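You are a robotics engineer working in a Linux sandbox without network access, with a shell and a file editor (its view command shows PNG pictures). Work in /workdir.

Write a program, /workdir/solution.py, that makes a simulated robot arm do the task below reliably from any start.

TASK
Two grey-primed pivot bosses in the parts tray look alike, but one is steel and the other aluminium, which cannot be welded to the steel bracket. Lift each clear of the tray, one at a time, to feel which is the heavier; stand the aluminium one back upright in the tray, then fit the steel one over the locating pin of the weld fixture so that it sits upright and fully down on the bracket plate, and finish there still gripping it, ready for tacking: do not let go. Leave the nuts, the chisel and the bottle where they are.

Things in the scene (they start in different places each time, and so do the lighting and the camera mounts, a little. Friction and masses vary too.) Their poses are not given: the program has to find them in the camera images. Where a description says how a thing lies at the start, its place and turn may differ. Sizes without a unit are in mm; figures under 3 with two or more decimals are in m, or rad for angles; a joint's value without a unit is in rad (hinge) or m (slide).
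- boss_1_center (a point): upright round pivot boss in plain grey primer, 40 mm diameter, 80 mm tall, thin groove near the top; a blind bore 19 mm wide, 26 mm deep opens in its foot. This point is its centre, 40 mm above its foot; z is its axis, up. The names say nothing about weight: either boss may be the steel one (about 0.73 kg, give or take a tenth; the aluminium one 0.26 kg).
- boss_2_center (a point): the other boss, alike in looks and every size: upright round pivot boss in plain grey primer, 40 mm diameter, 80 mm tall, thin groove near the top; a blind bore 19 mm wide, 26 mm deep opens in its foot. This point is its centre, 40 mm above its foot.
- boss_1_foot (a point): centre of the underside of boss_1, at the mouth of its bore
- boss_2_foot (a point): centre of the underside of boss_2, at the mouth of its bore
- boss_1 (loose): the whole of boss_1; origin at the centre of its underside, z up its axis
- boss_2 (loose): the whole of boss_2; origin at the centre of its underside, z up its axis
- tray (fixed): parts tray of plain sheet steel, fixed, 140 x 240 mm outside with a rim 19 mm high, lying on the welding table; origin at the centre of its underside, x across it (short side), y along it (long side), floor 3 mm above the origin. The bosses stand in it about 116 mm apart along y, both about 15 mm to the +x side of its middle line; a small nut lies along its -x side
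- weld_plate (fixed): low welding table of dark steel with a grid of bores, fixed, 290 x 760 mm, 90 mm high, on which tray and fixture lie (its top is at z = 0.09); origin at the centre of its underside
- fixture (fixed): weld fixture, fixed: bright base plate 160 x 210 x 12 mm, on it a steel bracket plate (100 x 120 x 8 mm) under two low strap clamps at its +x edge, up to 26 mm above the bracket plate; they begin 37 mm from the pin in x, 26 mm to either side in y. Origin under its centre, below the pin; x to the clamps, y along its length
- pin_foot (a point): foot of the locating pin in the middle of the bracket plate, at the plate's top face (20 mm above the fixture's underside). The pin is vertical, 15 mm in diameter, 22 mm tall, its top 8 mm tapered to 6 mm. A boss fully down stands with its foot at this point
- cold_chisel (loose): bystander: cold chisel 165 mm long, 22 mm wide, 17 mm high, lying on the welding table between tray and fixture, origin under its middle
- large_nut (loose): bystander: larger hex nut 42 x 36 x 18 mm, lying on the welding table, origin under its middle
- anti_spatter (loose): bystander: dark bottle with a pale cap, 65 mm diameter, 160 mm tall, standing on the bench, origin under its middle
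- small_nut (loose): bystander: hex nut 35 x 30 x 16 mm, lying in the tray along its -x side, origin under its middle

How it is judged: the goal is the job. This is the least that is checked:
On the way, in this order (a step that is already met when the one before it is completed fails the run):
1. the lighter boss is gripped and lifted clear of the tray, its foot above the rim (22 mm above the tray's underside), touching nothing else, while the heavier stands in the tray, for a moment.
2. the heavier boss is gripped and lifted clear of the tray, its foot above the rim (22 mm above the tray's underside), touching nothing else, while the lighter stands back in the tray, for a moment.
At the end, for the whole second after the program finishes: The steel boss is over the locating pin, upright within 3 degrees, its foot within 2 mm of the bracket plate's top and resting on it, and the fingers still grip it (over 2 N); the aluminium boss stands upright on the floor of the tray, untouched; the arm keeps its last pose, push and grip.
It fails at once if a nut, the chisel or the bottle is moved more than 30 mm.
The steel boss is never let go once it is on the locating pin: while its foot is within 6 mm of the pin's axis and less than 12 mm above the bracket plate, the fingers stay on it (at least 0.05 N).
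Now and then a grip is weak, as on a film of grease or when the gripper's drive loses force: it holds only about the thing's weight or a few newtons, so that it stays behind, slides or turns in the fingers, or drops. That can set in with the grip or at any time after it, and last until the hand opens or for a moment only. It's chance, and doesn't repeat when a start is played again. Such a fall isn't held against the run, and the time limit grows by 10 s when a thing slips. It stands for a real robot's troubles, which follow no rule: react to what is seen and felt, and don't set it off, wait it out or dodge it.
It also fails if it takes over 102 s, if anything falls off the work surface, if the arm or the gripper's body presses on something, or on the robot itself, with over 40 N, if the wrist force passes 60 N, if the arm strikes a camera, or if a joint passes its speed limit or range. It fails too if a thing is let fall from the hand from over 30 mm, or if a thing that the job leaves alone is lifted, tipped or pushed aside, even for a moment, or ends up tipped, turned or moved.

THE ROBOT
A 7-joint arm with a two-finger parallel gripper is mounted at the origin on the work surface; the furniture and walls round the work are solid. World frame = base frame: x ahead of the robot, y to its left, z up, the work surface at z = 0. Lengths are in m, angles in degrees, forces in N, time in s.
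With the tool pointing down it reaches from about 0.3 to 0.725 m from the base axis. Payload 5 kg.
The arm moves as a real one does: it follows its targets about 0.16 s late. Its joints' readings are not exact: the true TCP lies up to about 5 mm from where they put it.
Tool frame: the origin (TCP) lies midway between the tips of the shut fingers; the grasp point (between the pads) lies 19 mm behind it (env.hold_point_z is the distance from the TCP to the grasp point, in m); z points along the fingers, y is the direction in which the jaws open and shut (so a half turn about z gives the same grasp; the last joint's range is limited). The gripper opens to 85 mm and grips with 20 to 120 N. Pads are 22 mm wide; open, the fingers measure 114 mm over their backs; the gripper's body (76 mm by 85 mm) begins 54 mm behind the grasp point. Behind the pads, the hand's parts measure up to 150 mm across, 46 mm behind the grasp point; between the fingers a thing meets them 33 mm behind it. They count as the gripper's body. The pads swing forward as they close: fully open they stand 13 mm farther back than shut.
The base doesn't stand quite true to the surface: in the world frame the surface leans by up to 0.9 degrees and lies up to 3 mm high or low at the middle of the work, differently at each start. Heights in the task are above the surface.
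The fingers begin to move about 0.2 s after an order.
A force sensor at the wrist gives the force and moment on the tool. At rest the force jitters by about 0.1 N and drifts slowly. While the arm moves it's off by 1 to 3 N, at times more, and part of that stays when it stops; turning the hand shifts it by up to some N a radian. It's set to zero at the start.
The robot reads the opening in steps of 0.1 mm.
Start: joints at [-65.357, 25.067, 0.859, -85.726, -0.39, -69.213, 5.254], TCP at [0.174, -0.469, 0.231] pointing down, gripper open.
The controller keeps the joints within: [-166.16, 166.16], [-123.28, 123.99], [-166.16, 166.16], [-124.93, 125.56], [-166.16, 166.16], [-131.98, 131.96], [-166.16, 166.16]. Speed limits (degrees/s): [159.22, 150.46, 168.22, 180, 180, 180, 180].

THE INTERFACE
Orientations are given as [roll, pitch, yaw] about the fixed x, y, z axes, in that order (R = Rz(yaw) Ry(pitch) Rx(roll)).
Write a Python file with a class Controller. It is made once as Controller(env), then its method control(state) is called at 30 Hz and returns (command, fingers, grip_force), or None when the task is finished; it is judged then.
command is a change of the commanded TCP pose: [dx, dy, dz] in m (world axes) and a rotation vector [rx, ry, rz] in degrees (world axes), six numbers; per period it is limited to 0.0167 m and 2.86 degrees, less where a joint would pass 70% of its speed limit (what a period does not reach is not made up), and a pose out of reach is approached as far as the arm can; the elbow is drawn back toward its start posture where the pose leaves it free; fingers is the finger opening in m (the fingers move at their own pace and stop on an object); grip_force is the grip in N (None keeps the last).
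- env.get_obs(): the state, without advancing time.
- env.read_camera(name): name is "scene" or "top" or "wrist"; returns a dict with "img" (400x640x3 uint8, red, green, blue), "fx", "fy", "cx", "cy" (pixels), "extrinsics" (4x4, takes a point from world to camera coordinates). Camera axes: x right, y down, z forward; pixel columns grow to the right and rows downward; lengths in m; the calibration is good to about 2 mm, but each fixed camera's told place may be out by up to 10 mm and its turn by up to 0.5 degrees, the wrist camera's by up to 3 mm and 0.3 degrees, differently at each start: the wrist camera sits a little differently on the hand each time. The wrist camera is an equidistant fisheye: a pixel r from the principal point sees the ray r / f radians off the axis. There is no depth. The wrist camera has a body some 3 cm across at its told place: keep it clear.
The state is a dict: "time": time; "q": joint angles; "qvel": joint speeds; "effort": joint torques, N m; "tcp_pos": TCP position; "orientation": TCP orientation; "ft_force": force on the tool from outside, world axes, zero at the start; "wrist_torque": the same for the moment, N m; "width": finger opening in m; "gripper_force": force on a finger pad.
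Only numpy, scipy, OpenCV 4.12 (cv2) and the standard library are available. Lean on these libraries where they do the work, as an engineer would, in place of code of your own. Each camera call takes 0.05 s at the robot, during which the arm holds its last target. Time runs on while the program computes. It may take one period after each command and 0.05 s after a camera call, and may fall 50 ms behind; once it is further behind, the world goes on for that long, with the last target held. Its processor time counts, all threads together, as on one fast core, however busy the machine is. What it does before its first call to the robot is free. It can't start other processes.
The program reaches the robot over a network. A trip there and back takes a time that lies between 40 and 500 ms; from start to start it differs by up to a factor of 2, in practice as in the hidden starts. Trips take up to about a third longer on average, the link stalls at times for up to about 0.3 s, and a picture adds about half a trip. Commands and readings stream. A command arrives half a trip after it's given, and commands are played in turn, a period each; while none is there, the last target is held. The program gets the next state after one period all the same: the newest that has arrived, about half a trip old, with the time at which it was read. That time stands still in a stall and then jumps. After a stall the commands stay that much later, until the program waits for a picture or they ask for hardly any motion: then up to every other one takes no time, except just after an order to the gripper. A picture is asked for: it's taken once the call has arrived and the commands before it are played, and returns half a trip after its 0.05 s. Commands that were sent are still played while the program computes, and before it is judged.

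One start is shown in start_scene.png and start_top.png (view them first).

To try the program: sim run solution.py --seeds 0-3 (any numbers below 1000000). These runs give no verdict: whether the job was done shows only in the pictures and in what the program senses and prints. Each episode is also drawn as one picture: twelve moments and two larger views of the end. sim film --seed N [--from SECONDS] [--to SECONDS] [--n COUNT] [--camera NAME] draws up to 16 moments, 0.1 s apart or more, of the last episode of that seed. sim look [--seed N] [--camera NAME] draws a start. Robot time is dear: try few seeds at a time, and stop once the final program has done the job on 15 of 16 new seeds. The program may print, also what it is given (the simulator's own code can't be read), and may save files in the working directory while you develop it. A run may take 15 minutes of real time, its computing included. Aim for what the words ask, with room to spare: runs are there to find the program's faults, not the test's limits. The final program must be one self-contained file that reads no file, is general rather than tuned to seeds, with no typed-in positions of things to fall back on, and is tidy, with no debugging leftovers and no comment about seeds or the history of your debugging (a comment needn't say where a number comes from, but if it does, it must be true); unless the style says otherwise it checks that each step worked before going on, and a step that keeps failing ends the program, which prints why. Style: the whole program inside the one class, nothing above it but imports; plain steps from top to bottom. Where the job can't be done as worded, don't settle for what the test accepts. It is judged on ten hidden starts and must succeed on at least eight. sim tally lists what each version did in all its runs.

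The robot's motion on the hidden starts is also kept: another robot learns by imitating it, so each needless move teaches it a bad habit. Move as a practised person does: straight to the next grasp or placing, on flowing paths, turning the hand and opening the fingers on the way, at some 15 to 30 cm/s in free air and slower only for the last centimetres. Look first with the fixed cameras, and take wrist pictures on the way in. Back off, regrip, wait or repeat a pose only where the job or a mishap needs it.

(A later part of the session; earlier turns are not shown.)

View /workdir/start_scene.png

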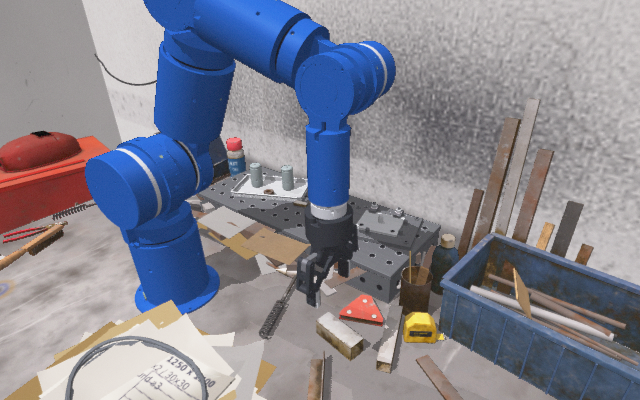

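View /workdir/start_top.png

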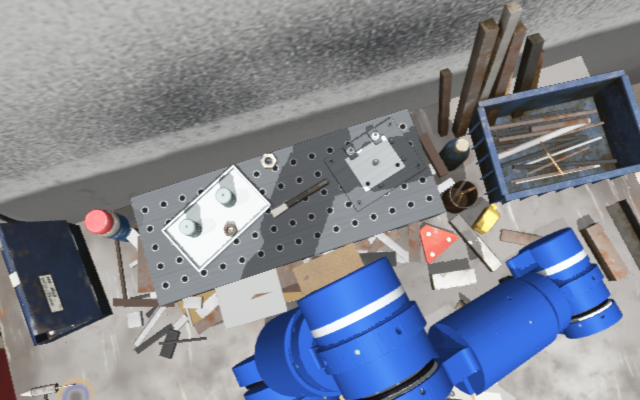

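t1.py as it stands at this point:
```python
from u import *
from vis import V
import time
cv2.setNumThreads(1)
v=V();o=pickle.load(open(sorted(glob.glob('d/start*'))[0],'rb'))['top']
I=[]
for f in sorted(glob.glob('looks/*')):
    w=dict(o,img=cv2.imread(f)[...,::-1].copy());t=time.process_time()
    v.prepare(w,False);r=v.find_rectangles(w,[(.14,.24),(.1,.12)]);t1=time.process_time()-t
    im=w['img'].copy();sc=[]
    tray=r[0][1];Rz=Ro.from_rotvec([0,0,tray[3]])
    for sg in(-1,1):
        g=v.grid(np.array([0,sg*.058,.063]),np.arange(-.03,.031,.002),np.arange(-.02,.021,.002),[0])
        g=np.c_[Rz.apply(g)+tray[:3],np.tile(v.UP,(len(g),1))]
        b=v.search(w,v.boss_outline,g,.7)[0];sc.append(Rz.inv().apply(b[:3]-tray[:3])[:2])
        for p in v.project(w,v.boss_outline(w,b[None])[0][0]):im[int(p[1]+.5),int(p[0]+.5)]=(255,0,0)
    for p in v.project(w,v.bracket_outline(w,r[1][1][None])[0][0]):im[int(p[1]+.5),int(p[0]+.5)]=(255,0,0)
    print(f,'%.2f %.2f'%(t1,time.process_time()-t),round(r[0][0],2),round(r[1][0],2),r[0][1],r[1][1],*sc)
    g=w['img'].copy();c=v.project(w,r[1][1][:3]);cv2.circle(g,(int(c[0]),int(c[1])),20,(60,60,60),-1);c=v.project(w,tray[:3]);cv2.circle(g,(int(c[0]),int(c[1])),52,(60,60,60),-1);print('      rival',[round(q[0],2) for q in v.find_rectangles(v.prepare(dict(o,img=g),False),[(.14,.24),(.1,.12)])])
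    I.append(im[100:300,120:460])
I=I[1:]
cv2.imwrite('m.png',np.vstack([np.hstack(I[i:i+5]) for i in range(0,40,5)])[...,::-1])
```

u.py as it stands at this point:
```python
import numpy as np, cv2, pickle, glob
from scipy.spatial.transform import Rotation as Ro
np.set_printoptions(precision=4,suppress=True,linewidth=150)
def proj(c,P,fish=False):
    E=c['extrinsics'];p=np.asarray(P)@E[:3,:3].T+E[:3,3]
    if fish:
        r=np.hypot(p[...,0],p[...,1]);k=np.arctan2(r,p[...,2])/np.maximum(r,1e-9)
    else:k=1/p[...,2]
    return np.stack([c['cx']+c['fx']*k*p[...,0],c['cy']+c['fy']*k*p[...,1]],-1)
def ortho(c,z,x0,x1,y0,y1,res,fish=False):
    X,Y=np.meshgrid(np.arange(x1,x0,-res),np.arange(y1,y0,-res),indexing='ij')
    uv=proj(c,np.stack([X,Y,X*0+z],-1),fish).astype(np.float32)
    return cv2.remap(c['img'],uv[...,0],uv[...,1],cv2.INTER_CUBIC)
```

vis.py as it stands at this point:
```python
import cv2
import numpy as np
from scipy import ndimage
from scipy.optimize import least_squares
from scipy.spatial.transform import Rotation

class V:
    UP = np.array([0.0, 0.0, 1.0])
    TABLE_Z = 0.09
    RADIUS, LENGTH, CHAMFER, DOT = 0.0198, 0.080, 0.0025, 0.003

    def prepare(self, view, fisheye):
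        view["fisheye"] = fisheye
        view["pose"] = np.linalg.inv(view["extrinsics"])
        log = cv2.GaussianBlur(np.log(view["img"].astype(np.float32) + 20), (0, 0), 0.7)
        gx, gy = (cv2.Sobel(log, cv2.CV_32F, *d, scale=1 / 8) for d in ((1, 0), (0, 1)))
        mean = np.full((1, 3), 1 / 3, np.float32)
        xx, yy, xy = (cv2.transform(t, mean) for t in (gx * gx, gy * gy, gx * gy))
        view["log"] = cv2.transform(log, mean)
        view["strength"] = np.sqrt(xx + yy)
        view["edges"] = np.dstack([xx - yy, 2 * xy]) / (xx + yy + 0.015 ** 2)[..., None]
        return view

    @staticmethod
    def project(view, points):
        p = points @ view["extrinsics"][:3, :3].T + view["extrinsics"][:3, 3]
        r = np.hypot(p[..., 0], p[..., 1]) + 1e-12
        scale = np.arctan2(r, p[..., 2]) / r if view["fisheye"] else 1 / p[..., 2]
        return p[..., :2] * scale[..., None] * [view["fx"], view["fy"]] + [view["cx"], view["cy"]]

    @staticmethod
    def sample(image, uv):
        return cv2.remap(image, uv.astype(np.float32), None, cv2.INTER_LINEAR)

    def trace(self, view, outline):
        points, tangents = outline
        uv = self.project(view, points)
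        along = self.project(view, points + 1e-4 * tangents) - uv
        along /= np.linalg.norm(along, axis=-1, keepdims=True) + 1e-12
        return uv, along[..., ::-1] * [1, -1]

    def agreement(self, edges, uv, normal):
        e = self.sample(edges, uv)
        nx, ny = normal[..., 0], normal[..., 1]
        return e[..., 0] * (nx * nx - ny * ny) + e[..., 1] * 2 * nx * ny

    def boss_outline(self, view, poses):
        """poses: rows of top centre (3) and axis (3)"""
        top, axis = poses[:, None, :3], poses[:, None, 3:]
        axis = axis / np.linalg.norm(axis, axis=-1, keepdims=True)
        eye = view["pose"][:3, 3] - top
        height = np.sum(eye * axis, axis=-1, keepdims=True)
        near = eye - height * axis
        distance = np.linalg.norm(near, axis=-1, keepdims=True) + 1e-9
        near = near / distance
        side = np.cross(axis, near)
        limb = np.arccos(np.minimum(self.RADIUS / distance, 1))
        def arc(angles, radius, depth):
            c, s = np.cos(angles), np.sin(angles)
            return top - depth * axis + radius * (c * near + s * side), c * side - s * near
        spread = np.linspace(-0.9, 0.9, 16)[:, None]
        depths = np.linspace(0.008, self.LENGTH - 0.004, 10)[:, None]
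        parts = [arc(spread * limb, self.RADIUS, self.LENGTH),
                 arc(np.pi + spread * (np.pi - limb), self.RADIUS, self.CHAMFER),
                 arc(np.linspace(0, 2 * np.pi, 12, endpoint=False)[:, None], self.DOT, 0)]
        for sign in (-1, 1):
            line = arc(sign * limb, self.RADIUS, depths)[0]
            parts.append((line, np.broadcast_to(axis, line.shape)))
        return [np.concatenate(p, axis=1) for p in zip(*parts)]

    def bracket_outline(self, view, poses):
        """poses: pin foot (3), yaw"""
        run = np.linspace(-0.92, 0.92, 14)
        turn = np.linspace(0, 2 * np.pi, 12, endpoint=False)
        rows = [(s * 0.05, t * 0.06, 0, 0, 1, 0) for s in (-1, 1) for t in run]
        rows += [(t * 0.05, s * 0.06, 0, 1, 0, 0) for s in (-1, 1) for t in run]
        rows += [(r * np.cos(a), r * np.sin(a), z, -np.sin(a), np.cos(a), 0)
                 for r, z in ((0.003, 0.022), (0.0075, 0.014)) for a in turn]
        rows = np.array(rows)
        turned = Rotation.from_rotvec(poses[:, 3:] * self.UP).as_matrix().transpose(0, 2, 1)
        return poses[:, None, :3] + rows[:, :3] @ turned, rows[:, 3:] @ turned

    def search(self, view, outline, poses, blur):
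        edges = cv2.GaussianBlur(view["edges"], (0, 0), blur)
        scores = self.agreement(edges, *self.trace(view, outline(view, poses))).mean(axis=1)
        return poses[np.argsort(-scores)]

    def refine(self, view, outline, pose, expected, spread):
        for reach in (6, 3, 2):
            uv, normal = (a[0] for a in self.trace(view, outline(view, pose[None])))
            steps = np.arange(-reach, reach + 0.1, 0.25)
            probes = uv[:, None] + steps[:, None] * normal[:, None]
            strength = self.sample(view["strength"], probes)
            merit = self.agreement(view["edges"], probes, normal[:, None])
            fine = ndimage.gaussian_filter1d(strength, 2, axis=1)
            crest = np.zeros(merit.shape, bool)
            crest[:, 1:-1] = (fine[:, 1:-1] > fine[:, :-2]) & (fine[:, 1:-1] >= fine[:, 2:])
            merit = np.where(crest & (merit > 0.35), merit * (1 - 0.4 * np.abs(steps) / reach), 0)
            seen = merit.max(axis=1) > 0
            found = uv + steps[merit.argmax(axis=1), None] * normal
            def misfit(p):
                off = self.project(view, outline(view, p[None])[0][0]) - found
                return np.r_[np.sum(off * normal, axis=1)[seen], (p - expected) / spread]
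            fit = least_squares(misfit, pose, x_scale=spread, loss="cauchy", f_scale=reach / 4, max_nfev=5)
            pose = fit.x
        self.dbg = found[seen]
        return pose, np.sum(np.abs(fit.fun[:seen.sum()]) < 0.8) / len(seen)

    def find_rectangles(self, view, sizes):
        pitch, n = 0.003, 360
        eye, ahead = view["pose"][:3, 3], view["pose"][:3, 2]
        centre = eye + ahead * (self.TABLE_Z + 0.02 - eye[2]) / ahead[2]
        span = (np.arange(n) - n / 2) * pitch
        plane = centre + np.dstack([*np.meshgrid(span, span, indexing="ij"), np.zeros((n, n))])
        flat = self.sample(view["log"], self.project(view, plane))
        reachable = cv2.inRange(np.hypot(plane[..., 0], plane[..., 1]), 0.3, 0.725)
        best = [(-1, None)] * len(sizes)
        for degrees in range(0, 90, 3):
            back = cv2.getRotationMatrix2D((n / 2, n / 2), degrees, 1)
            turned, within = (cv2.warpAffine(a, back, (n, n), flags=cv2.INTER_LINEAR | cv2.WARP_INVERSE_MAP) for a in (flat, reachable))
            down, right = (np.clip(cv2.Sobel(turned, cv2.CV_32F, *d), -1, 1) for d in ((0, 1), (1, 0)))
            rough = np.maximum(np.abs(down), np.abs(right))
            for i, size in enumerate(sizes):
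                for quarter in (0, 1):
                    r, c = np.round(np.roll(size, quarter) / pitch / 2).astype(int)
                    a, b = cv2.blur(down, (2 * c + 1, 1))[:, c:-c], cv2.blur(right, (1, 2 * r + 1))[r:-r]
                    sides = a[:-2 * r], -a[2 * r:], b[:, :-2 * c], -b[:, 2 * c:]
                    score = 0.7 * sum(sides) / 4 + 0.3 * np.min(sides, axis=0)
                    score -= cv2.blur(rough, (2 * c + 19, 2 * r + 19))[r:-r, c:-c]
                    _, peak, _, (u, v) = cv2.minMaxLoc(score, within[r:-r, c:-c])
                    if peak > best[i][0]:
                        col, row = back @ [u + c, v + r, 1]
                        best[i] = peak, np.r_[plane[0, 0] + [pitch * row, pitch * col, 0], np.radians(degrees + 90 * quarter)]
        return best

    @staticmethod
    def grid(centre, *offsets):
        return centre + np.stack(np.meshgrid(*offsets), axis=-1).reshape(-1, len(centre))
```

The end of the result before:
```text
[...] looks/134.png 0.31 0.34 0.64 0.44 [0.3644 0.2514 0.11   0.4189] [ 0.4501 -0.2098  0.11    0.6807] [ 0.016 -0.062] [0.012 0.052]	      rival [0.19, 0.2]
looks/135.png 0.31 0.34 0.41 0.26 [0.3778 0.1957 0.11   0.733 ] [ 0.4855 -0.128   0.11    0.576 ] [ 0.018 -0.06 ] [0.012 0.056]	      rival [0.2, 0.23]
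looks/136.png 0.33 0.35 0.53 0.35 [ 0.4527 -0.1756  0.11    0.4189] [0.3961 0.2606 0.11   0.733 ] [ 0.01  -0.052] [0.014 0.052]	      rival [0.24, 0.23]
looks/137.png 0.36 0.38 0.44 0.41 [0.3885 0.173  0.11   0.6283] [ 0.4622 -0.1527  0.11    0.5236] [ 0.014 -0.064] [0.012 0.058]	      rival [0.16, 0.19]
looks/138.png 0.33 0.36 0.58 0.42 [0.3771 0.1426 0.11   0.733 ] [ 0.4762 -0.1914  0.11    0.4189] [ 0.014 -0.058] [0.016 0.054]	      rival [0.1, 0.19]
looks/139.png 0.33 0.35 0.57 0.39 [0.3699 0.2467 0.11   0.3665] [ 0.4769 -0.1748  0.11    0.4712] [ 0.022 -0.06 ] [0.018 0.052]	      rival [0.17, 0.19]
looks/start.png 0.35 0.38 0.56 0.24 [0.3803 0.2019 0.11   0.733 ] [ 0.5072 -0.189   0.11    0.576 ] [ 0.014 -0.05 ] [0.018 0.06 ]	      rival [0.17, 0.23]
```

```bash
cd /workdir; python3 - <<'E'
s=open('vis.py').read()
s=s.replace("""            rough = np.maximum(np.abs(down), np.abs(right))
""","").replace("""                    score -= cv2.blur(rough, (2 * c + 19, 2 * r + 19))[r:-r, c:-c]
""","""                    plate = np.pad(np.ones((2 * r, 2 * c), np.float32), (7, 8))
                    likeness = cv2.matchTemplate(np.pad(turned, 7), plate, cv2.TM_CCOEFF_NORMED)
                    score *= np.maximum(likeness, 0)
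""")
open('vis.py','w').write(s)
E
python3 t1.py | paste - - | awk '{print $1,$2,$4,$5,$(NF-1),$NF}' | paste - - -
```

```bash
cd /workdir; cat > t2.py <<'E'
from u import *
from vis import V
import time
cv2.setNumThreads(1)
v=V();log,P=pickle.load(open('d/ex0.pkl','rb'));P={p['name']:v.prepare(p,True) for p in P};I=[]
def draw(w,o,p):
    im=cv2.resize(w['img'],None,fx=3,fy=3,interpolation=cv2.INTER_CUBIC);uv=v.project(w,o(w,p[None])[0][0])
    for q in v.dbg:cv2.circle(im,(int(q[0]*3+1.5),int(q[1]*3+1.5)),2,(0,255,0),-1)
    for q in uv:cv2.circle(im,(int(q[0]*3+1.5),int(q[1]*3+1.5)),1,(255,0,0),-1)
    I.append(cv2.getRectSubPix(im,(540,500),tuple(uv.mean(0)*3)))
r=np.arange(-.024,.025,.002)
for n,c in [('far',0),('hover',0),('hover2',0),('around',0),('far',1),('hover2',1),('lift',1),('lift',2),('pin_in',2)]:
    w=P[n];t=time.process_time()
    g=np.r_[[(.4736,-.1437,.173),(.5295,-.2456,.173),w['st']['tcp_pos']+[0,0,.038]][c],0,0,1]
    b=v.search(w,v.boss_outline,v.grid(g,r,r,[-.005,0,.005],[0],[0],[0]),1.5)[0]
    p,q=v.refine(w,v.boss_outline,b,b,np.array([.01,.01,.01,.02,.02,.001]))
    print(n,c,b[:3],p,q,p[:3]-w['st']['tcp_pos'],time.process_time()-t);draw(w,v.boss_outline,p)
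for n in ['pin_side','pin_in','pin_over']:
    w=P[n];t=time.process_time();g=np.array([.381,.27,.11,.52])
    b=v.search(w,v.bracket_outline,v.grid(g,r,r,[-.005,0,.005],[0]),2)[0]
    p,q=v.refine(w,v.bracket_outline,b,b,np.array([.01,.01,.01,.1]))
    print(n,b,p,q,time.process_time()-t);draw(w,v.bracket_outline,p)
cv2.imwrite('m.png',np.vstack([np.hstack(I[i:i+3]) for i in range(0,12,3)])[...,::-1])
E
python3 t2.py
```

View /workdir/m.png

```text
looks/100.png 0.69 0.39 0.51 [0.25, 0.23]	looks/101.png 0.62 0.65 0.59 [0.26, 0.27]	looks/102.png 0.66 0.67 0.58 [0.22, 0.25]
looks/103.png 0.66 0.62 0.58 [0.29, 0.29]	looks/104.png 0.63 0.49 0.63 [0.24, 0.27]	looks/105.png 0.64 0.41 0.54 [0.23, 0.25]
looks/106.png 0.61 0.73 0.61 [0.21, 0.26]	looks/107.png 0.60 0.78 0.62 [0.23, 0.26]	looks/108.png 0.66 0.52 0.62 [0.23, 0.28]
looks/109.png 0.50 0.64 0.64 [0.28, 0.28]	looks/110.png 0.53 0.76 0.55 [0.27, 0.25]	looks/111.png 0.45 0.62 0.59 [0.21, 0.22]
looks/112.png 0.51 0.78 0.59 [0.22, 0.24]	looks/113.png 0.42 0.71 0.53 [0.3, 0.26]	looks/114.png 0.64 0.42 0.58 [0.3, 0.24]
looks/115.png 0.49 0.59 0.57 [0.2, 0.3]	looks/116.png 0.44 0.36 0.54 [0.19, 0.26]	looks/117.png 0.68 0.64 0.54 [0.25, 0.24]
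looks/118.png 0.51 0.78 0.61 [0.26, 0.25]	looks/119.png 0.49 0.6 0.56 [0.27, 0.25]	looks/120.png 0.55 0.53 0.59 [0.25, 0.29]
looks/121.png 0.56 0.6 0.56 [0.25, 0.28]	looks/122.png 0.42 0.51 0.6 [0.25, 0.24]	looks/123.png 0.52 0.52 0.54 [0.34, 0.26]
looks/124.png 0.42 0.7 0.57 [0.19, 0.22]	looks/125.png 0.51 0.56 0.59 [0.24, 0.27]	looks/126.png 0.61 0.4 0.63 [0.26, 0.26]
looks/127.png 0.54 0.74 0.61 [0.23, 0.26]	looks/128.png 0.43 0.5 0.58 [0.24, 0.24]	looks/129.png 0.56 0.48 0.61 [0.18, 0.27]
looks/130.png 0.59 0.56 0.61 [0.25, 0.25]	looks/131.png 0.74 0.6 0.55 [0.24, 0.28]	looks/132.png 0.62 0.63 0.61 [0.32, 0.24]
looks/133.png 0.61 0.72 0.6 [0.25, 0.26]	looks/134.png 0.81 0.8 0.65 [0.24, 0.22]	looks/135.png 0.62 0.52 0.48 [0.27, 0.26]
looks/136.png 0.67 0.6 0.55 [0.34, 0.26]	looks/137.png 0.67 0.57 0.63 [0.24, 0.25]	looks/138.png 0.60 0.74 0.61 [0.21, 0.25]
looks/139.png 0.58 0.67 0.59 [0.25, 0.35]	looks/start.png 0.61 0.69 0.44 [0.24, 0.24]
```

```text
far 0 [ 0.4696 -0.1357  0.168 ] [ 0.4705 -0.1394  0.177  -0.0065 -0.0274  1.    ] 0.890625 [ 0.0501  0.0804 -0.0929] 0.06813245600000006
hover 0 [ 0.4696 -0.1397  0.178 ] [ 0.4702 -0.1405  0.1787  0.008  -0.0202  1.    ] 0.90625 [-0.0018  0.0037 -0.0365] 0.08236587600000012
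hover2 0 [ 0.4696 -0.1397  0.178 ] [ 0.4701 -0.1404  0.1786  0.0087 -0.0192  1.    ] 0.9375 [-0.0034  0.0039 -0.0366] 0.074414749
around 0 [ 0.4696 -0.1417  0.178 ] [ 0.4695 -0.141   0.1792  0.0098 -0.0114  1.    ] 0.546875 [-0.0032  0.0029  0.0435] 0.06308267899999986
far 1 [ 0.5295 -0.2416  0.173 ] [ 0.5293 -0.2424  0.1742 -0.0233 -0.0211  1.    ] 0.78125 [ 0.1089 -0.0226 -0.0957] 0.061897725000000126
hover2 1 [ 0.5275 -0.2416  0.178 ] [ 0.5276 -0.2425  0.1767 -0.0024  0.0065  1.    ] 0.9375 [ 0.0541 -0.0982 -0.0385] 0.08134127699999993
lift 1 [ 0.5275 -0.2436  0.178 ] [ 0.5274 -0.2429  0.1772 -0.0027  0.0088  1.    ] 0.828125 [ 0.0533 -0.0988  0.0051] 0.06301410600000001
lift 2 [ 0.4662 -0.1442  0.2101] [ 0.4678 -0.1442  0.213  -0.0017 -0.008   1.    ] 0.71875 [-0.0063 -0.      0.041 ] 0.05619338500000004
pin_in 2 [0.3524 0.2456 0.2523] [ 0.3509  0.2437  0.2495  0.0097 -0.0096  1.    ] 0.65625 [-0.0036 -0.0059  0.0402] 0.06028966000000002
pin_side [0.373 0.272 0.115 0.52 ] [0.3734 0.2723 0.1196 0.5346] 0.7125 0.06988999799999984
pin_in [0.373 0.272 0.115 0.52 ] [0.3729 0.2724 0.1187 0.534 ] 0.675 0.06304310000000002
pin_over [0.373 0.272 0.115 0.52 ] [0.373  0.2722 0.1185 0.5367] 0.5125 0.06374231700000021
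```

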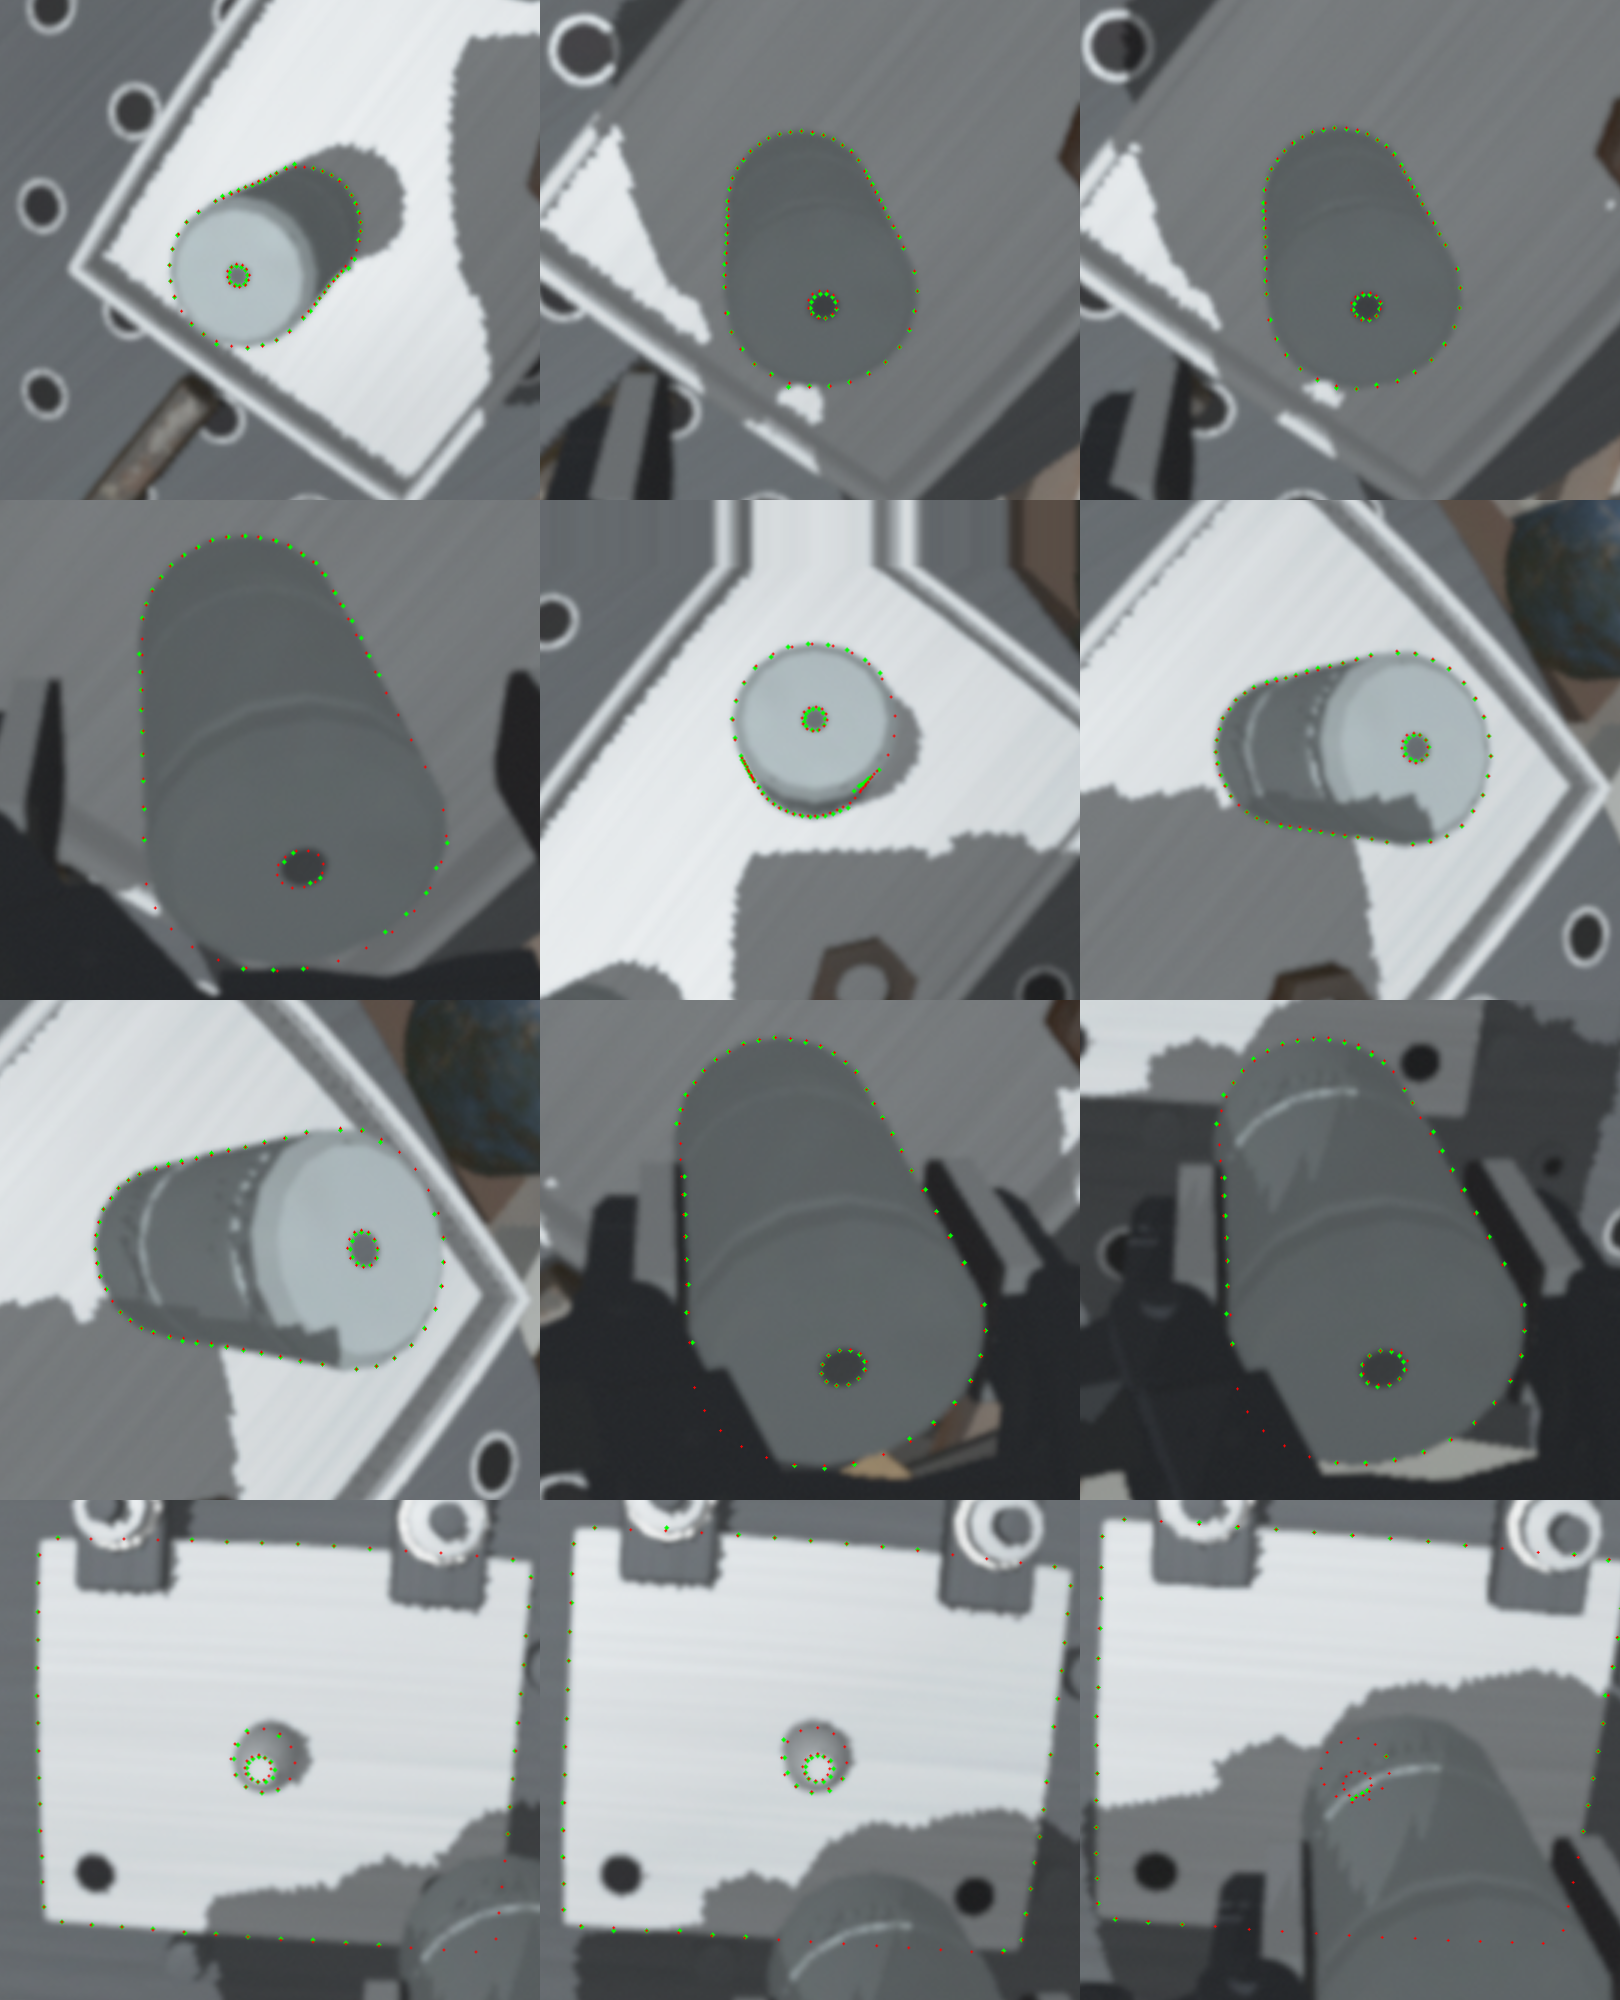

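```bash
cd /workdir; cat > solution.py <<'E'
import cv2
import numpy as np
from scipy import ndimage
from scipy.optimize import least_squares
from scipy.spatial.transform import Rotation


class Controller:
    """Weighs two look-alike bosses and fits the steel one over the fixture's pin.

    Steps are generators that yield one command per control period.
    A boss pose is six numbers: the centre of its top face and its axis, foot to top.
    """

    PERIOD = 1 / 30
    UP = np.array([0.0, 0.0, 1.0])
    TABLE_Z, FLOOR_Z, BRACKET_Z = 0.09, 0.093, 0.11
    RADIUS, LENGTH, CHAMFER, DOT = 0.0198, 0.080, 0.0025, 0.0028
    PIN_HEIGHT = 0.022
    GRIP_DEPTH = 0.042      # TCP below the top of a gripped boss
    HOVER = 0.025           # TCP above the top of a boss on the way in and out
    LIFT = 0.034            # the rim stands 19 mm above the tray's floor
    OPEN, SHUT, GRIP = 0.070, 0.020, 25.0
    FAST, SLOW, CREEP = 0.27, 0.11, 0.004
    TRIES = 4

    def __init__(self, env):
        cv2.setNumThreads(1)
        self.env = env
        self.opening = self.OPEN
        self.held = None
        self.history = []
        self.steps = self.job()

    def control(self, state):
        self.state = state
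        self.history.append(state)
        try:
            return next(self.steps), self.opening, self.GRIP
        except StopIteration:
            print("Done: the steel boss is seated on the pin and held.")
        except RuntimeError as reason:
            print("Stopped:", reason)
        return None

    # ------------------------------------------------------------------ the job

    def job(self):
        self.survey()
        first = yield from self.pick(0)
        yield from self.put_back(0)
        second = yield from self.pick(1)
        print(f"The bosses weigh {first:.1f} N and {second:.1f} N.")
        steel = int(second > first)
        if steel == 0:
            yield from self.put_back(1)
            yield from self.pick(0)
        yield from self.carry(steel)
        yield from self.seat()

    def survey(self):
        """Find the bosses and the pin roughly with the top camera."""
        self.target = self.state["tcp_pos"].copy()
        self.turn = Rotation.from_euler("xyz", self.state["orientation"], degrees=True)
        hand = np.eye(4)
        hand[:3, :3], hand[:3, 3] = self.turn.as_matrix(), self.target
        self.mount = self.env.read_camera("wrist")["extrinsics"] @ hand
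        view = self.look("top")
        tray, self.fixture = self.find_plates(view, tray=(0.14, 0.24), bracket=(0.10, 0.12))
        self.tray = tray
        across, along = np.arange(-0.03, 0.031, 0.002), np.arange(-0.018, 0.019, 0.002)
        self.bosses = []
        for y in (-0.058, 0.058):
            tops = self.grid([0, y, self.FLOOR_Z + self.LENGTH - tray[2]], across, along, [0])
            tops = tray[:3] + Rotation.from_euler("z", tray[3]).apply(tops)
            self.bosses.append(self.search(view, self.boss_outline, self.upright(tops), 0.7))
        self.bosses.sort(key=lambda boss: np.linalg.norm(boss[:3] - self.target))

    def pick(self, i):
        """Grip boss i, lift it clear of the tray and return its weight."""
        for _ in range(self.TRIES):
            yield from self.approach(i)
            yield from self.close_on(i)
            weight = yield from self.lift()
            return weight

    def approach(self, i):
        self.opening = self.OPEN
        hover = self.bosses[i][:3] + self.HOVER * self.UP
        path = []
        if self.target[2] < hover[2] - 0.01:
            path.append((np.r_[self.target[:2], hover[2]], self.FAST * 0.7))
        elif np.linalg.norm(hover - self.target) > 0.2:
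            path += self.arc(hover)
        yield from self.glide(path + [(hover, self.FAST)], self.facing(self.tray))
        view = self.look("wrist")
        near = np.arange(-0.03, 0.031, 0.002)
        poses = self.upright(self.grid(self.bosses[i][:3], near, near, [-0.008, 0, 0.008]))
        pose, quality = self.locate_boss(view, poses)
        if quality < 0.45:
            raise RuntimeError("boss not seen")
        self.bosses[i] = pose

    def close_on(self, i):
        top = self.bosses[i][:3]
        grasp = top - self.GRIP_DEPTH * self.UP
        yield from self.glide([(top + 0.005 * self.UP, self.SLOW), (grasp, self.SLOW)], blend=0.35)
        self.opening = self.SHUT
        yield from self.pause(0.3)
        self.tare = self.force(6)
        yield from self.pause(1.2, until=lambda: self.state["gripper_force"] > 0.6 * self.GRIP)
        self.held = np.r_[self.turn.inv().apply(top - self.target), 0, 0, -1]
        self.held[1] = 0
        self.stand = self.state["tcp_pos"].copy()

    def lift(self):
        yield from self.glide([(self.target + self.LIFT * self.UP, self.SLOW)], blend=0.35)
        yield from self.pause(0.15)
        view = self.look("wrist")
        self.check_hold(view)
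        yield from self.pause(0.2)
        self.hanging = self.force(6)
        return self.tare[2] - self.hanging[2]

    def check_hold(self, view):
        hand = view["hand"]
        near = np.arange(-0.006, 0.0061, 0.001)
        local = self.grid(self.held, near, near, near[::2], [0], [0], [0])
        poses = np.c_[local[:, :3] @ hand[:3, :3].T + hand[:3, 3], local[:, 3:] @ hand[:3, :3].T]
        pose, quality = self.locate_boss(view, poses)
        self.held = np.r_[(pose[:3] - hand[:3, 3]) @ hand[:3, :3], pose[3:] @ hand[:3, :3]]
        return quality

    def put_back(self, i):
        yield from self.lower(self.stand, 0.001)
        self.opening = self.OPEN
        self.held = None
        yield from self.pause(1.0, until=lambda: self.state["width"] > 0.043)

    def carry(self, i):
        pin = self.fixture[:3] + (self.bosses[i][2] - self.LENGTH - self.FLOOR_Z) * self.UP
        turn = self.facing(pin)
        heading = np.r_[(pin - self.target)[:2], 0]
        heading /= np.linalg.norm(heading)
        foot = self.foot_in_hand()
        stop = pin - 0.04 * heading - turn.apply([0.015, 0, 0]) + 0.055 * self.UP - turn.apply(foot)
        other = self.bosses[1 - i][:3]
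        rise = np.r_[self.target[:2], stop[2]] + 0.02 * heading
        path = [(rise, self.FAST * 0.7)]
        if (other - self.target) @ heading > 0:
            rise[2] = other[2] + 0.02 + foot[2]
            path.append((rise + heading * ((other - rise) @ heading + 0.04), self.FAST))
        yield from self.glide(path + [(stop, self.FAST)], turn)
        view = self.look("wrist")
        self.check_hold(view)
        near = np.arange(-0.036, 0.037, 0.003)
        poses = self.grid(np.r_[pin, self.fixture[3]], near, near, [-0.008, 0, 0.008], [-0.04, 0.04])
        rough = self.search(view, self.bracket_outline, poses, 2.0)
        self.fixture, quality = self.refine(view, self.bracket_outline, rough, np.array([0.01, 0.01, 0.01, 0.1]))

    def seat(self):
        seated = self.fixture[:3] - self.turn.apply(self.foot_in_hand())
        above = seated + (self.PIN_HEIGHT + 0.008) * self.UP
        yield from self.glide([(above + 0.01 * self.UP, self.FAST * 0.6), (above, self.SLOW / 2)], blend=0.4)
        self.hanging = self.force(10)
        yield from self.lower(seated, 0.003, top_speed=0.03)
        for _ in range(30):
            push = self.force(2)[2] - self.hanging[2]
            yield self.step(np.clip(push - 14, -10, 10) * 5e-6 * self.UP)

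    def lower(self, goal, margin, top_speed=0.08):
        speed = self.CREEP
        while self.target[2] > goal[2] - 0.008:
            load = self.force(2) - self.hanging
            if load[2] > 4:
                yield self.step((self.state["tcp_pos"][2] - self.target[2]) * self.UP)
                return True
            gap = self.target[2] - goal[2] - margin
            speed = np.clip(6 * gap, self.CREEP, min(top_speed, speed + 0.01))
            sideways = np.r_[load[:2], 0]
            give = sideways * max(0, 1 - 2.5 / (np.linalg.norm(sideways) + 1e-9)) * 5e-4
            yield self.step((give - speed * self.UP) * self.PERIOD)
        return False

    # ------------------------------------------------------------------ moving and feeling

    def step(self, shift, rotvec=(0.0, 0.0, 0.0)):
        self.target = self.target + shift
        self.turn = Rotation.from_rotvec(rotvec) * self.turn
        return np.r_[shift, np.degrees(rotvec)]

    def pause(self, seconds, until=lambda: False):
        for _ in range(round(seconds / self.PERIOD)):
            if until():
                return
            yield np.zeros(6)

    def glide(self, path, turn=None, blend=0.5):
        """Follow (point, speed) legs with rounded corners, turning the hand on the way."""
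        points = np.array([self.target] + [point for point, _ in path])
        spans = np.linalg.norm(np.diff(points, axis=0), axis=1) / [speed for _, speed in path]
        swing = np.zeros(3) if turn is None else (turn * self.turn.inv()).as_rotvec()
        spans = (spans + 1e-3) * max(1, np.linalg.norm(swing) / (spans.sum() + 1e-3))
        times = np.r_[0, np.cumsum(spans)]
        ticks = np.arange(0, times[-1] + self.PERIOD, self.PERIOD)
        track = np.c_[points, np.outer(times / times[-1], swing)]
        window = np.hanning(round(blend / self.PERIOD) + 2)[1:-1]
        moves = [np.convolve(np.diff(np.interp(ticks, times, column)), window / window.sum()) for column in track.T]
        for move in np.transpose(moves):
            yield self.step(move[:3], move[3:])

    def arc(self, goal):
        """Legs of a shallow bow towards goal, over the clutter and clear of the base."""
        middle = (self.target + goal) / 2
        bend = np.r_[middle[:2] * max(0, 0.38 / np.hypot(*middle[:2]) - 1), 0.04]
        return [(self.target + u * (goal - self.target) + 4 * u * (1 - u) * bend, self.FAST)
                for u in np.linspace(0, 1, 10)[1:-1]]

    @staticmethod
    def facing(point):
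        """The hand pointing down, its camera on the side away from the base."""
        return Rotation.from_euler("xyz", [np.pi, 0, np.arctan2(point[1], point[0])])

    def force(self, count):
        return np.mean([state["ft_force"] for state in self.history[-count:]], axis=0)

    def foot_in_hand(self):
        return self.held[:3] - self.LENGTH * self.held[3:]

    # ------------------------------------------------------------------ seeing

    def look(self, camera):
        """Take a picture and add its edge maps."""
        view = dict(self.env.read_camera(camera), fisheye=camera == "wrist")
        view["pose"] = np.linalg.inv(view["extrinsics"])
        view["hand"] = view["pose"] @ self.mount
        smooth = cv2.GaussianBlur(view["img"].astype(np.float32), (0, 0), 0.7)
        gx, gy = (cv2.Sobel(smooth, cv2.CV_32F, *d, scale=1 / 8) for d in ((1, 0), (0, 1)))
        mean = np.full((1, 3), 1 / 3, np.float32)
        grey, xx, yy, xy = (cv2.transform(a, mean) for a in (smooth + 20, gx * gx, gy * gy, gx * gy))
        view["log"] = np.log(grey)
        view["strength"] = np.sqrt(xx + yy)
        # Doubled edge direction, saturating so that edges in shadow count like lit ones.
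        view["edges"] = np.dstack([xx - yy, 2 * xy]) / (xx + yy + (0.015 * grey) ** 2)[..., None]
        return view

    def find_plates(self, view, **sizes):
        """Centre and yaw of bright rectangles of the given sizes on the welding table."""
        pitch, n = 0.003, 340
        eye, ahead = view["pose"][:3, 3], view["pose"][:3, 2]
        span = (np.arange(n) - n / 2) * pitch
        plane = np.dstack([*np.meshgrid(span, span, indexing="ij"), np.zeros((n, n))])
        plane += eye + ahead * (self.BRACKET_Z - eye[2]) / ahead[2]
        flat = self.sample(view["log"], self.project(view, plane))
        reachable = cv2.inRange(np.hypot(plane[..., 0], plane[..., 1]), 0.3, 0.725)
        best = {name: (0.2, None) for name in sizes}
        for degrees in range(0, 90, 3):
            back = cv2.getRotationMatrix2D((n / 2, n / 2), degrees, 1)
            turned, within = (cv2.warpAffine(a, back, (n, n), flags=cv2.INTER_LINEAR | cv2.WARP_INVERSE_MAP)
                              for a in (flat, reachable))
            down, right = (np.clip(cv2.Sobel(turned, cv2.CV_32F, *d), -1, 1) for d in ((0, 1), (1, 0)))
            for name, size in sizes.items():
                for quarter in (0, 1):
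                    r, c = np.round(np.roll(size, quarter) / pitch / 2).astype(int)
                    a, b = cv2.blur(down, (2 * c + 1, 1))[:, c:-c], cv2.blur(right, (1, 2 * r + 1))[r:-r]
                    sides = a[:-2 * r], -a[2 * r:], b[:, :-2 * c], -b[:, 2 * c:]
                    plate = np.pad(np.ones((2 * r, 2 * c), np.float32), (7, 8))
                    likeness = cv2.matchTemplate(np.pad(turned, 7), plate, cv2.TM_CCOEFF_NORMED)
                    score = (0.7 * np.mean(sides, axis=0) + 0.3 * np.min(sides, axis=0)) * np.maximum(likeness, 0)
                    _, peak, _, (u, v) = cv2.minMaxLoc(score, within[r:-r, c:-c])
                    if peak > best[name][0]:
                        col, row = back @ [u + c, v + r, 1]
                        centre = plane[0, 0] + [pitch * row, pitch * col, 0]
                        best[name] = peak, np.r_[centre, np.radians(degrees + 90 * quarter)]
        for name, (_, pose) in best.items():
            if pose is None:
                raise RuntimeError(f"the top camera does not show the {name}")
        return [pose for _, pose in best.values()]

    def locate_boss(self, view, poses):
        rough = self.search(view, self.boss_outline, poses, 1.5)
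        pose, quality = self.refine(view, self.boss_outline, rough, np.repeat([0.01, 0.02], 3))
        return np.r_[pose[:3], pose[3:] / np.linalg.norm(pose[3:])], quality

    def boss_outline(self, view, poses):
        """Points and tangents of a boss's silhouette and of the dot on its top."""
        top, axis = poses[:, None, :3], poses[:, None, 3:]
        axis = axis / np.linalg.norm(axis, axis=-1, keepdims=True)
        eye = view["pose"][:3, 3] - top
        near = eye - np.sum(eye * axis, axis=-1, keepdims=True) * axis
        distance = np.linalg.norm(near, axis=-1, keepdims=True) + 1e-9
        near = near / distance
        side = np.cross(axis, near)
        limb = np.arccos(np.minimum(self.RADIUS / distance, 1))

        def ring(angles, radius, depth):
            c, s = np.cos(angles), np.sin(angles)
            return top - depth * axis + radius * (c * near + s * side), c * side - s * near

        spread = np.linspace(-0.9, 0.9, 16)[:, None]
        parts = [ring(spread * limb, self.RADIUS, self.LENGTH),
                 ring(np.pi + spread * (np.pi - limb), self.RADIUS, self.CHAMFER),
                 ring(np.arange(12)[:, None] * np.pi / 6, self.DOT, 0)]
        for sign in (-1, 1):
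            line, _ = ring(sign * limb, self.RADIUS, np.linspace(0.008, self.LENGTH - 0.004, 10)[:, None])
            parts.append((line, np.broadcast_to(axis, line.shape)))
        return [np.concatenate(part, axis=1) for part in zip(*parts)]

    def bracket_outline(self, view, poses):
        """Points and tangents of the bracket's edges and the pin's tip; a pose is pin foot and yaw."""
        run = np.linspace(-0.92, 0.92, 16)
        rows = [(s * 0.05, t * 0.06, 0, 0, 1, 0) for s in (-1, 1) for t in run]
        rows += [(t * 0.05, s * 0.06, 0, 1, 0, 0) for s in (-1, 1) for t in run]
        rows += [(0.0028 * np.cos(a), 0.0028 * np.sin(a), self.PIN_HEIGHT, -np.sin(a), np.cos(a), 0)
                 for a in np.arange(8) * np.pi / 4]
        rows = np.array(rows)
        turned = Rotation.from_rotvec(poses[:, 3:] * self.UP).as_matrix().transpose(0, 2, 1)
        return poses[:, None, :3] + rows[:, :3] @ turned, rows[:, 3:] @ turned

    def search(self, view, outline, poses, blur):
        """The pose among poses whose outline lies best on the picture's edges."""
        edges = cv2.GaussianBlur(view["edges"], (0, 0), blur)
        scores = self.agreement(edges, *self.trace(view, *outline(view, poses))).mean(axis=1)
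        return poses[np.argmax(scores)]

    def refine(self, view, outline, rough, spread):
        """Fit an outline to the nearest edges; returns the pose and the share of it that is seen."""
        pose = rough
        for reach in (7, 5, 3, 2):
            uv, normal = (a[0] for a in self.trace(view, *outline(view, pose[None])))
            steps = np.arange(-reach, reach + 0.1, 0.25)
            probes = uv[:, None] + steps[:, None] * normal[:, None]
            strength = ndimage.gaussian_filter1d(self.sample(view["strength"], probes), 2, axis=1)
            crest = strength == ndimage.maximum_filter1d(strength, 3, axis=1)
            crest[:, [0, -1]] = False
            merit = self.agreement(view["edges"], probes, normal[:, None])
            merit = np.where(crest & (merit > 0.35), merit * (1 - 0.4 * np.abs(steps) / reach), 0)
            seen = merit.max(axis=1) > 0
            found = uv + steps[merit.argmax(axis=1), None] * normal

            def misfit(trial):
                off = self.project(view, outline(view, trial[None])[0][0]) - found
                return np.r_[np.sum(off * normal, axis=1)[seen], (trial - rough) / spread]

            fit = least_squares(misfit, pose, x_scale=spread, loss="cauchy", f_scale=reach / 3, max_nfev=6)
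            pose = fit.x
        return pose, np.sum(np.abs(fit.fun[:seen.sum()]) < 1) / len(seen)

    def trace(self, view, points, tangents):
        """Pixels and image normals of an outline."""
        uv = self.project(view, points)
        along = self.project(view, points + 1e-4 * tangents) - uv
        along /= np.linalg.norm(along, axis=-1, keepdims=True) + 1e-12
        return uv, along[..., ::-1] * [1, -1]

    def agreement(self, edges, uv, normal):
        edge, nx, ny = self.sample(edges, uv), normal[..., 0], normal[..., 1]
        return edge[..., 0] * (nx * nx - ny * ny) + edge[..., 1] * 2 * nx * ny

    @staticmethod
    def project(view, points):
        p = points @ view["extrinsics"][:3, :3].T + view["extrinsics"][:3, 3]
        r = np.hypot(p[..., 0], p[..., 1]) + 1e-12
        scale = np.arctan2(r, p[..., 2]) / r if view["fisheye"] else 1 / p[..., 2]
        return p[..., :2] * scale[..., None] * [view["fx"], view["fy"]] + [view["cx"], view["cy"]]

    @staticmethod
    def sample(image, uv):
        return cv2.remap(image, uv.astype(np.float32), None, cv2.INTER_LINEAR)

    @staticmethod
    def grid(centre, *offsets):
        return centre + np.stack(np.meshgrid(*offsets), axis=-1).reshape(-1, len(centre))

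    def upright(self, tops):
        return np.c_[tops, np.tile(self.UP, (len(tops), 1))]
E
cat > wrap.txt <<'E'

import pickle, time, os
np.set_printoptions(precision=4, suppress=True, linewidth=160)
Base = Controller
class Logged(Base):
    def __init__(s, env):
        super().__init__(env); s.L=[]; s.P=[]; s.F=[]
    def where(s):
        g=s.steps; n=[]
        while g is not None and getattr(g,'gi_frame',None): n.append(g.gi_code.co_name); g=g.gi_yieldfrom
        return '/'.join(n[1:])
    def control(s, st):
        try: r=super().control(st)
        except Exception:
            import traceback; print(traceback.format_exc()); r=None
        s.L.append(dict(st,cmd=s.target.copy(),at=s.where(),op=s.opening))
        if r is None or (st['time']>95 and not hasattr(s,'saved')):
            s.saved=1; n='d/run_%d.pkl'%int(time.time()*1000); print(n)
            pickle.dump((s.L,s.P,s.F),open(n,'wb'))
        return r
    def look(s,c):
        v=super().look(c); s.P.append({k:v[k] for k in ('img','fx','fy','cx','cy','extrinsics','fisheye','pose','hand')}); s.P[-1]['t']=s.state['time']; return v
    def refine(s,view,o,rough,spread):
        p,q=super().refine(view,o,rough,spread); s.F.append((len(s.P)-1,o.__name__,p,q))
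        print('  %.1f %s'%(s.state['time'],o.__name__[:4]),p,'q %.2f'%q); return p,q
    def check_hold(s,*a,**k):
        r=super().check_hold(*a,**k); print('     held',s.held,r); return r
    def lower(s,goal,*a,**k):
        n=len(s.history); r=yield from super().lower(goal,*a,**k)
        print('  %.1f lower'%s.state['time'],r,(s.state['tcp_pos']-goal)*1e3,'lat %.1f'%max(np.linalg.norm((h['ft_force']-s.hanging)[:2]) for h in s.history[n-1:])); return r
Controller = Logged
E
cat > show.py <<'E'
import sys
from u import *
L,P,F=pickle.load(open(sys.argv[1],'rb'));a,b,k=float(sys.argv[2]),float(sys.argv[3]),int(sys.argv[4])
f=lambda v,p=1:' '.join('%6.*f'%(p,x) for x in v)
for l in L[::k]:
    if a<=l['time']<=b:print('%5.2f'%l['time'],f(l['tcp_pos']*1e3),'|',f((l['tcp_pos']-l['cmd'])*1e3),'|',f(l['ft_force']),'|',f(l['wrist_torque'][:2],2),'| %.1f %.1f'%(l['width']*1e3,l['gripper_force']),l['at'])
E
cat solution.py wrap.txt > dev.py; sim run dev.py --seeds 0-2
```

```text
seed 0: ran (21.22 s, 0.47 s of it while the program computed)
  peaks (forces smoothed over 0.04 s; joint_speed as a share of its limit): {'wrist_N': 20.8, 'joint_speed': 0.21}
  printed:
      3.0 boss [ 0.5275 -0.2427  0.1786  0.0056 -0.0189  0.9999] q 0.98
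      5.6 boss [ 0.5279 -0.2453  0.2121  0.0016 -0.0092  0.9999] q 0.88
         held [ 0.0007  0.0018 -0.0405  0.0094  0.0079 -0.9999] 0.875
      7.8 lower True [ 1.4625 -0.6841  0.0752] lat 1.3
      9.4 boss [ 0.4699 -0.1405  0.1783  0.0057 -0.0202  0.9998] q 0.95
      12.1 boss [ 0.4687 -0.1426  0.2111 -0.0032 -0.0093  0.9999] q 0.86
         held [-0.001   0.0022 -0.0397  0.0053  0.0089 -0.9999] 0.859375
    The bosses weigh 2.3 N and 6.3 N.
      14.7 boss [ 0.3761  0.2198  0.2545  0.0017 -0.0124  0.9999] q 0.77
         held [-0.0009  0.0022 -0.0398  0.0037  0.0108 -0.9999] 0.765625
      14.7 brac [0.3731 0.2723 0.1187 0.5344] q 0.71
      18.7 lower True [-0.0637 -0.6687 -1.1827] lat 6.0
    Done: the steel boss is seated on the pin and held.
    d/run_1799215285804.pkl
seed 1: ran (27.33 s, 0.42 s of it while the program computed)
  peaks (forces smoothed over 0.04 s; joint_speed as a share of its limit): {'wrist_N': 29.95, 'joint_speed': 0.21}
  printed:
      4.1 boss [0.3759 0.2023 0.1756 0.0181 0.0007 0.9999] q 0.95
      6.7 boss [ 0.3764  0.2037  0.2102  0.0062 -0.0001  0.9999] q 0.75
         held [ 0.0006 -0.0012 -0.0411  0.0107  0.0045 -0.9999] 0.75
      8.7 lower True [-1.3598 -0.4429 -0.0994] lat 2.4
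      10.4 boss [ 0.335   0.3079  0.1756  0.0204 -0.0022  0.9999] q 0.94
      13.0 boss [0.3357 0.3101 0.2119 0.0188 0.0066 0.9998] q 0.78
         held [ 0.0014 -0.0015 -0.0432  0.0239  0.0053 -0.9997] 0.78125
    The bosses weigh 7.4 N and 2.6 N.
      15.2 lower True [0.4861 0.39   0.0467] lat 1.7
      16.9 boss [ 0.3744  0.2034  0.1754  0.0199 -0.0016  0.9999] q 0.88
      19.5 boss [0.3731 0.2035 0.2092 0.011  0.0006 0.9999] q 0.75
         held [-0.0009 -0.0012 -0.0412  0.0133  0.005  -0.9999] 0.75
      21.7 boss [ 0.4576 -0.0808  0.2518  0.0064 -0.0015  1.    ] q 0.64
         held [-0.0011 -0.0012 -0.0409  0.0165  0.0027 -0.9999] 0.640625
      21.7 brac [ 0.4969 -0.1276  0.1104  0.505 ] q 0.78
      24.9 lower True [-0.799  -0.3302  0.5608] lat 7.9
    Done: the steel boss is seated on the pin and held.
    d/run_1799215301291.pkl
seed 2: ran (21.48 s, 0.52 s of it while the program computed)
  peaks (forces smoothed over 0.04 s; joint_speed as a share of its limit): {'wrist_N': 28.19, 'joint_speed': 0.19}
  printed:
      3.2 boss [ 0.5493 -0.2054  0.1723  0.0054 -0.0101  0.9999] q 0.91
      5.8 boss [ 0.5506 -0.2074  0.208   0.0016 -0.0038  1.    ] q 0.78
         held [ 0.0011  0.0012 -0.0426  0.0071  0.003  -1.    ] 0.78125
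      8.1 lower True [ 1.3177 -0.3373  0.085 ] lat 1.1
      9.8 boss [ 0.4893 -0.1011  0.1736  0.0053 -0.0121  0.9999] q 0.98
      12.5 boss [ 0.489  -0.1025  0.2073 -0.0021 -0.0021  1.    ] q 0.83
         held [-0.0005  0.0014 -0.0407  0.0032  0.0015 -1.    ] 0.828125
    The bosses weigh 2.7 N and 6.9 N.
      14.8 boss [ 0.3749  0.1867  0.2475  0.0101 -0.0042  0.9999] q 0.66
         held [-0.0005  0.0015 -0.0402  0.0053  0.0075 -1.    ] 0.65625
      14.8 brac [0.3668 0.2344 0.1138 0.5958] q 0.75
      18.9 lower True [-0.3875 -0.9557 -1.079 ] lat 7.4
    Done: the steel boss is seated on the pin and held.
    d/run_1799215289496.pkl
seed 0 drawn, picture: /workdir/pics/film_6_0.png
seed 1 drawn, picture: /workdir/pics/film_6_1.png
seed 2 drawn, picture: /workdir/pics/film_6_2.png
3 run
```

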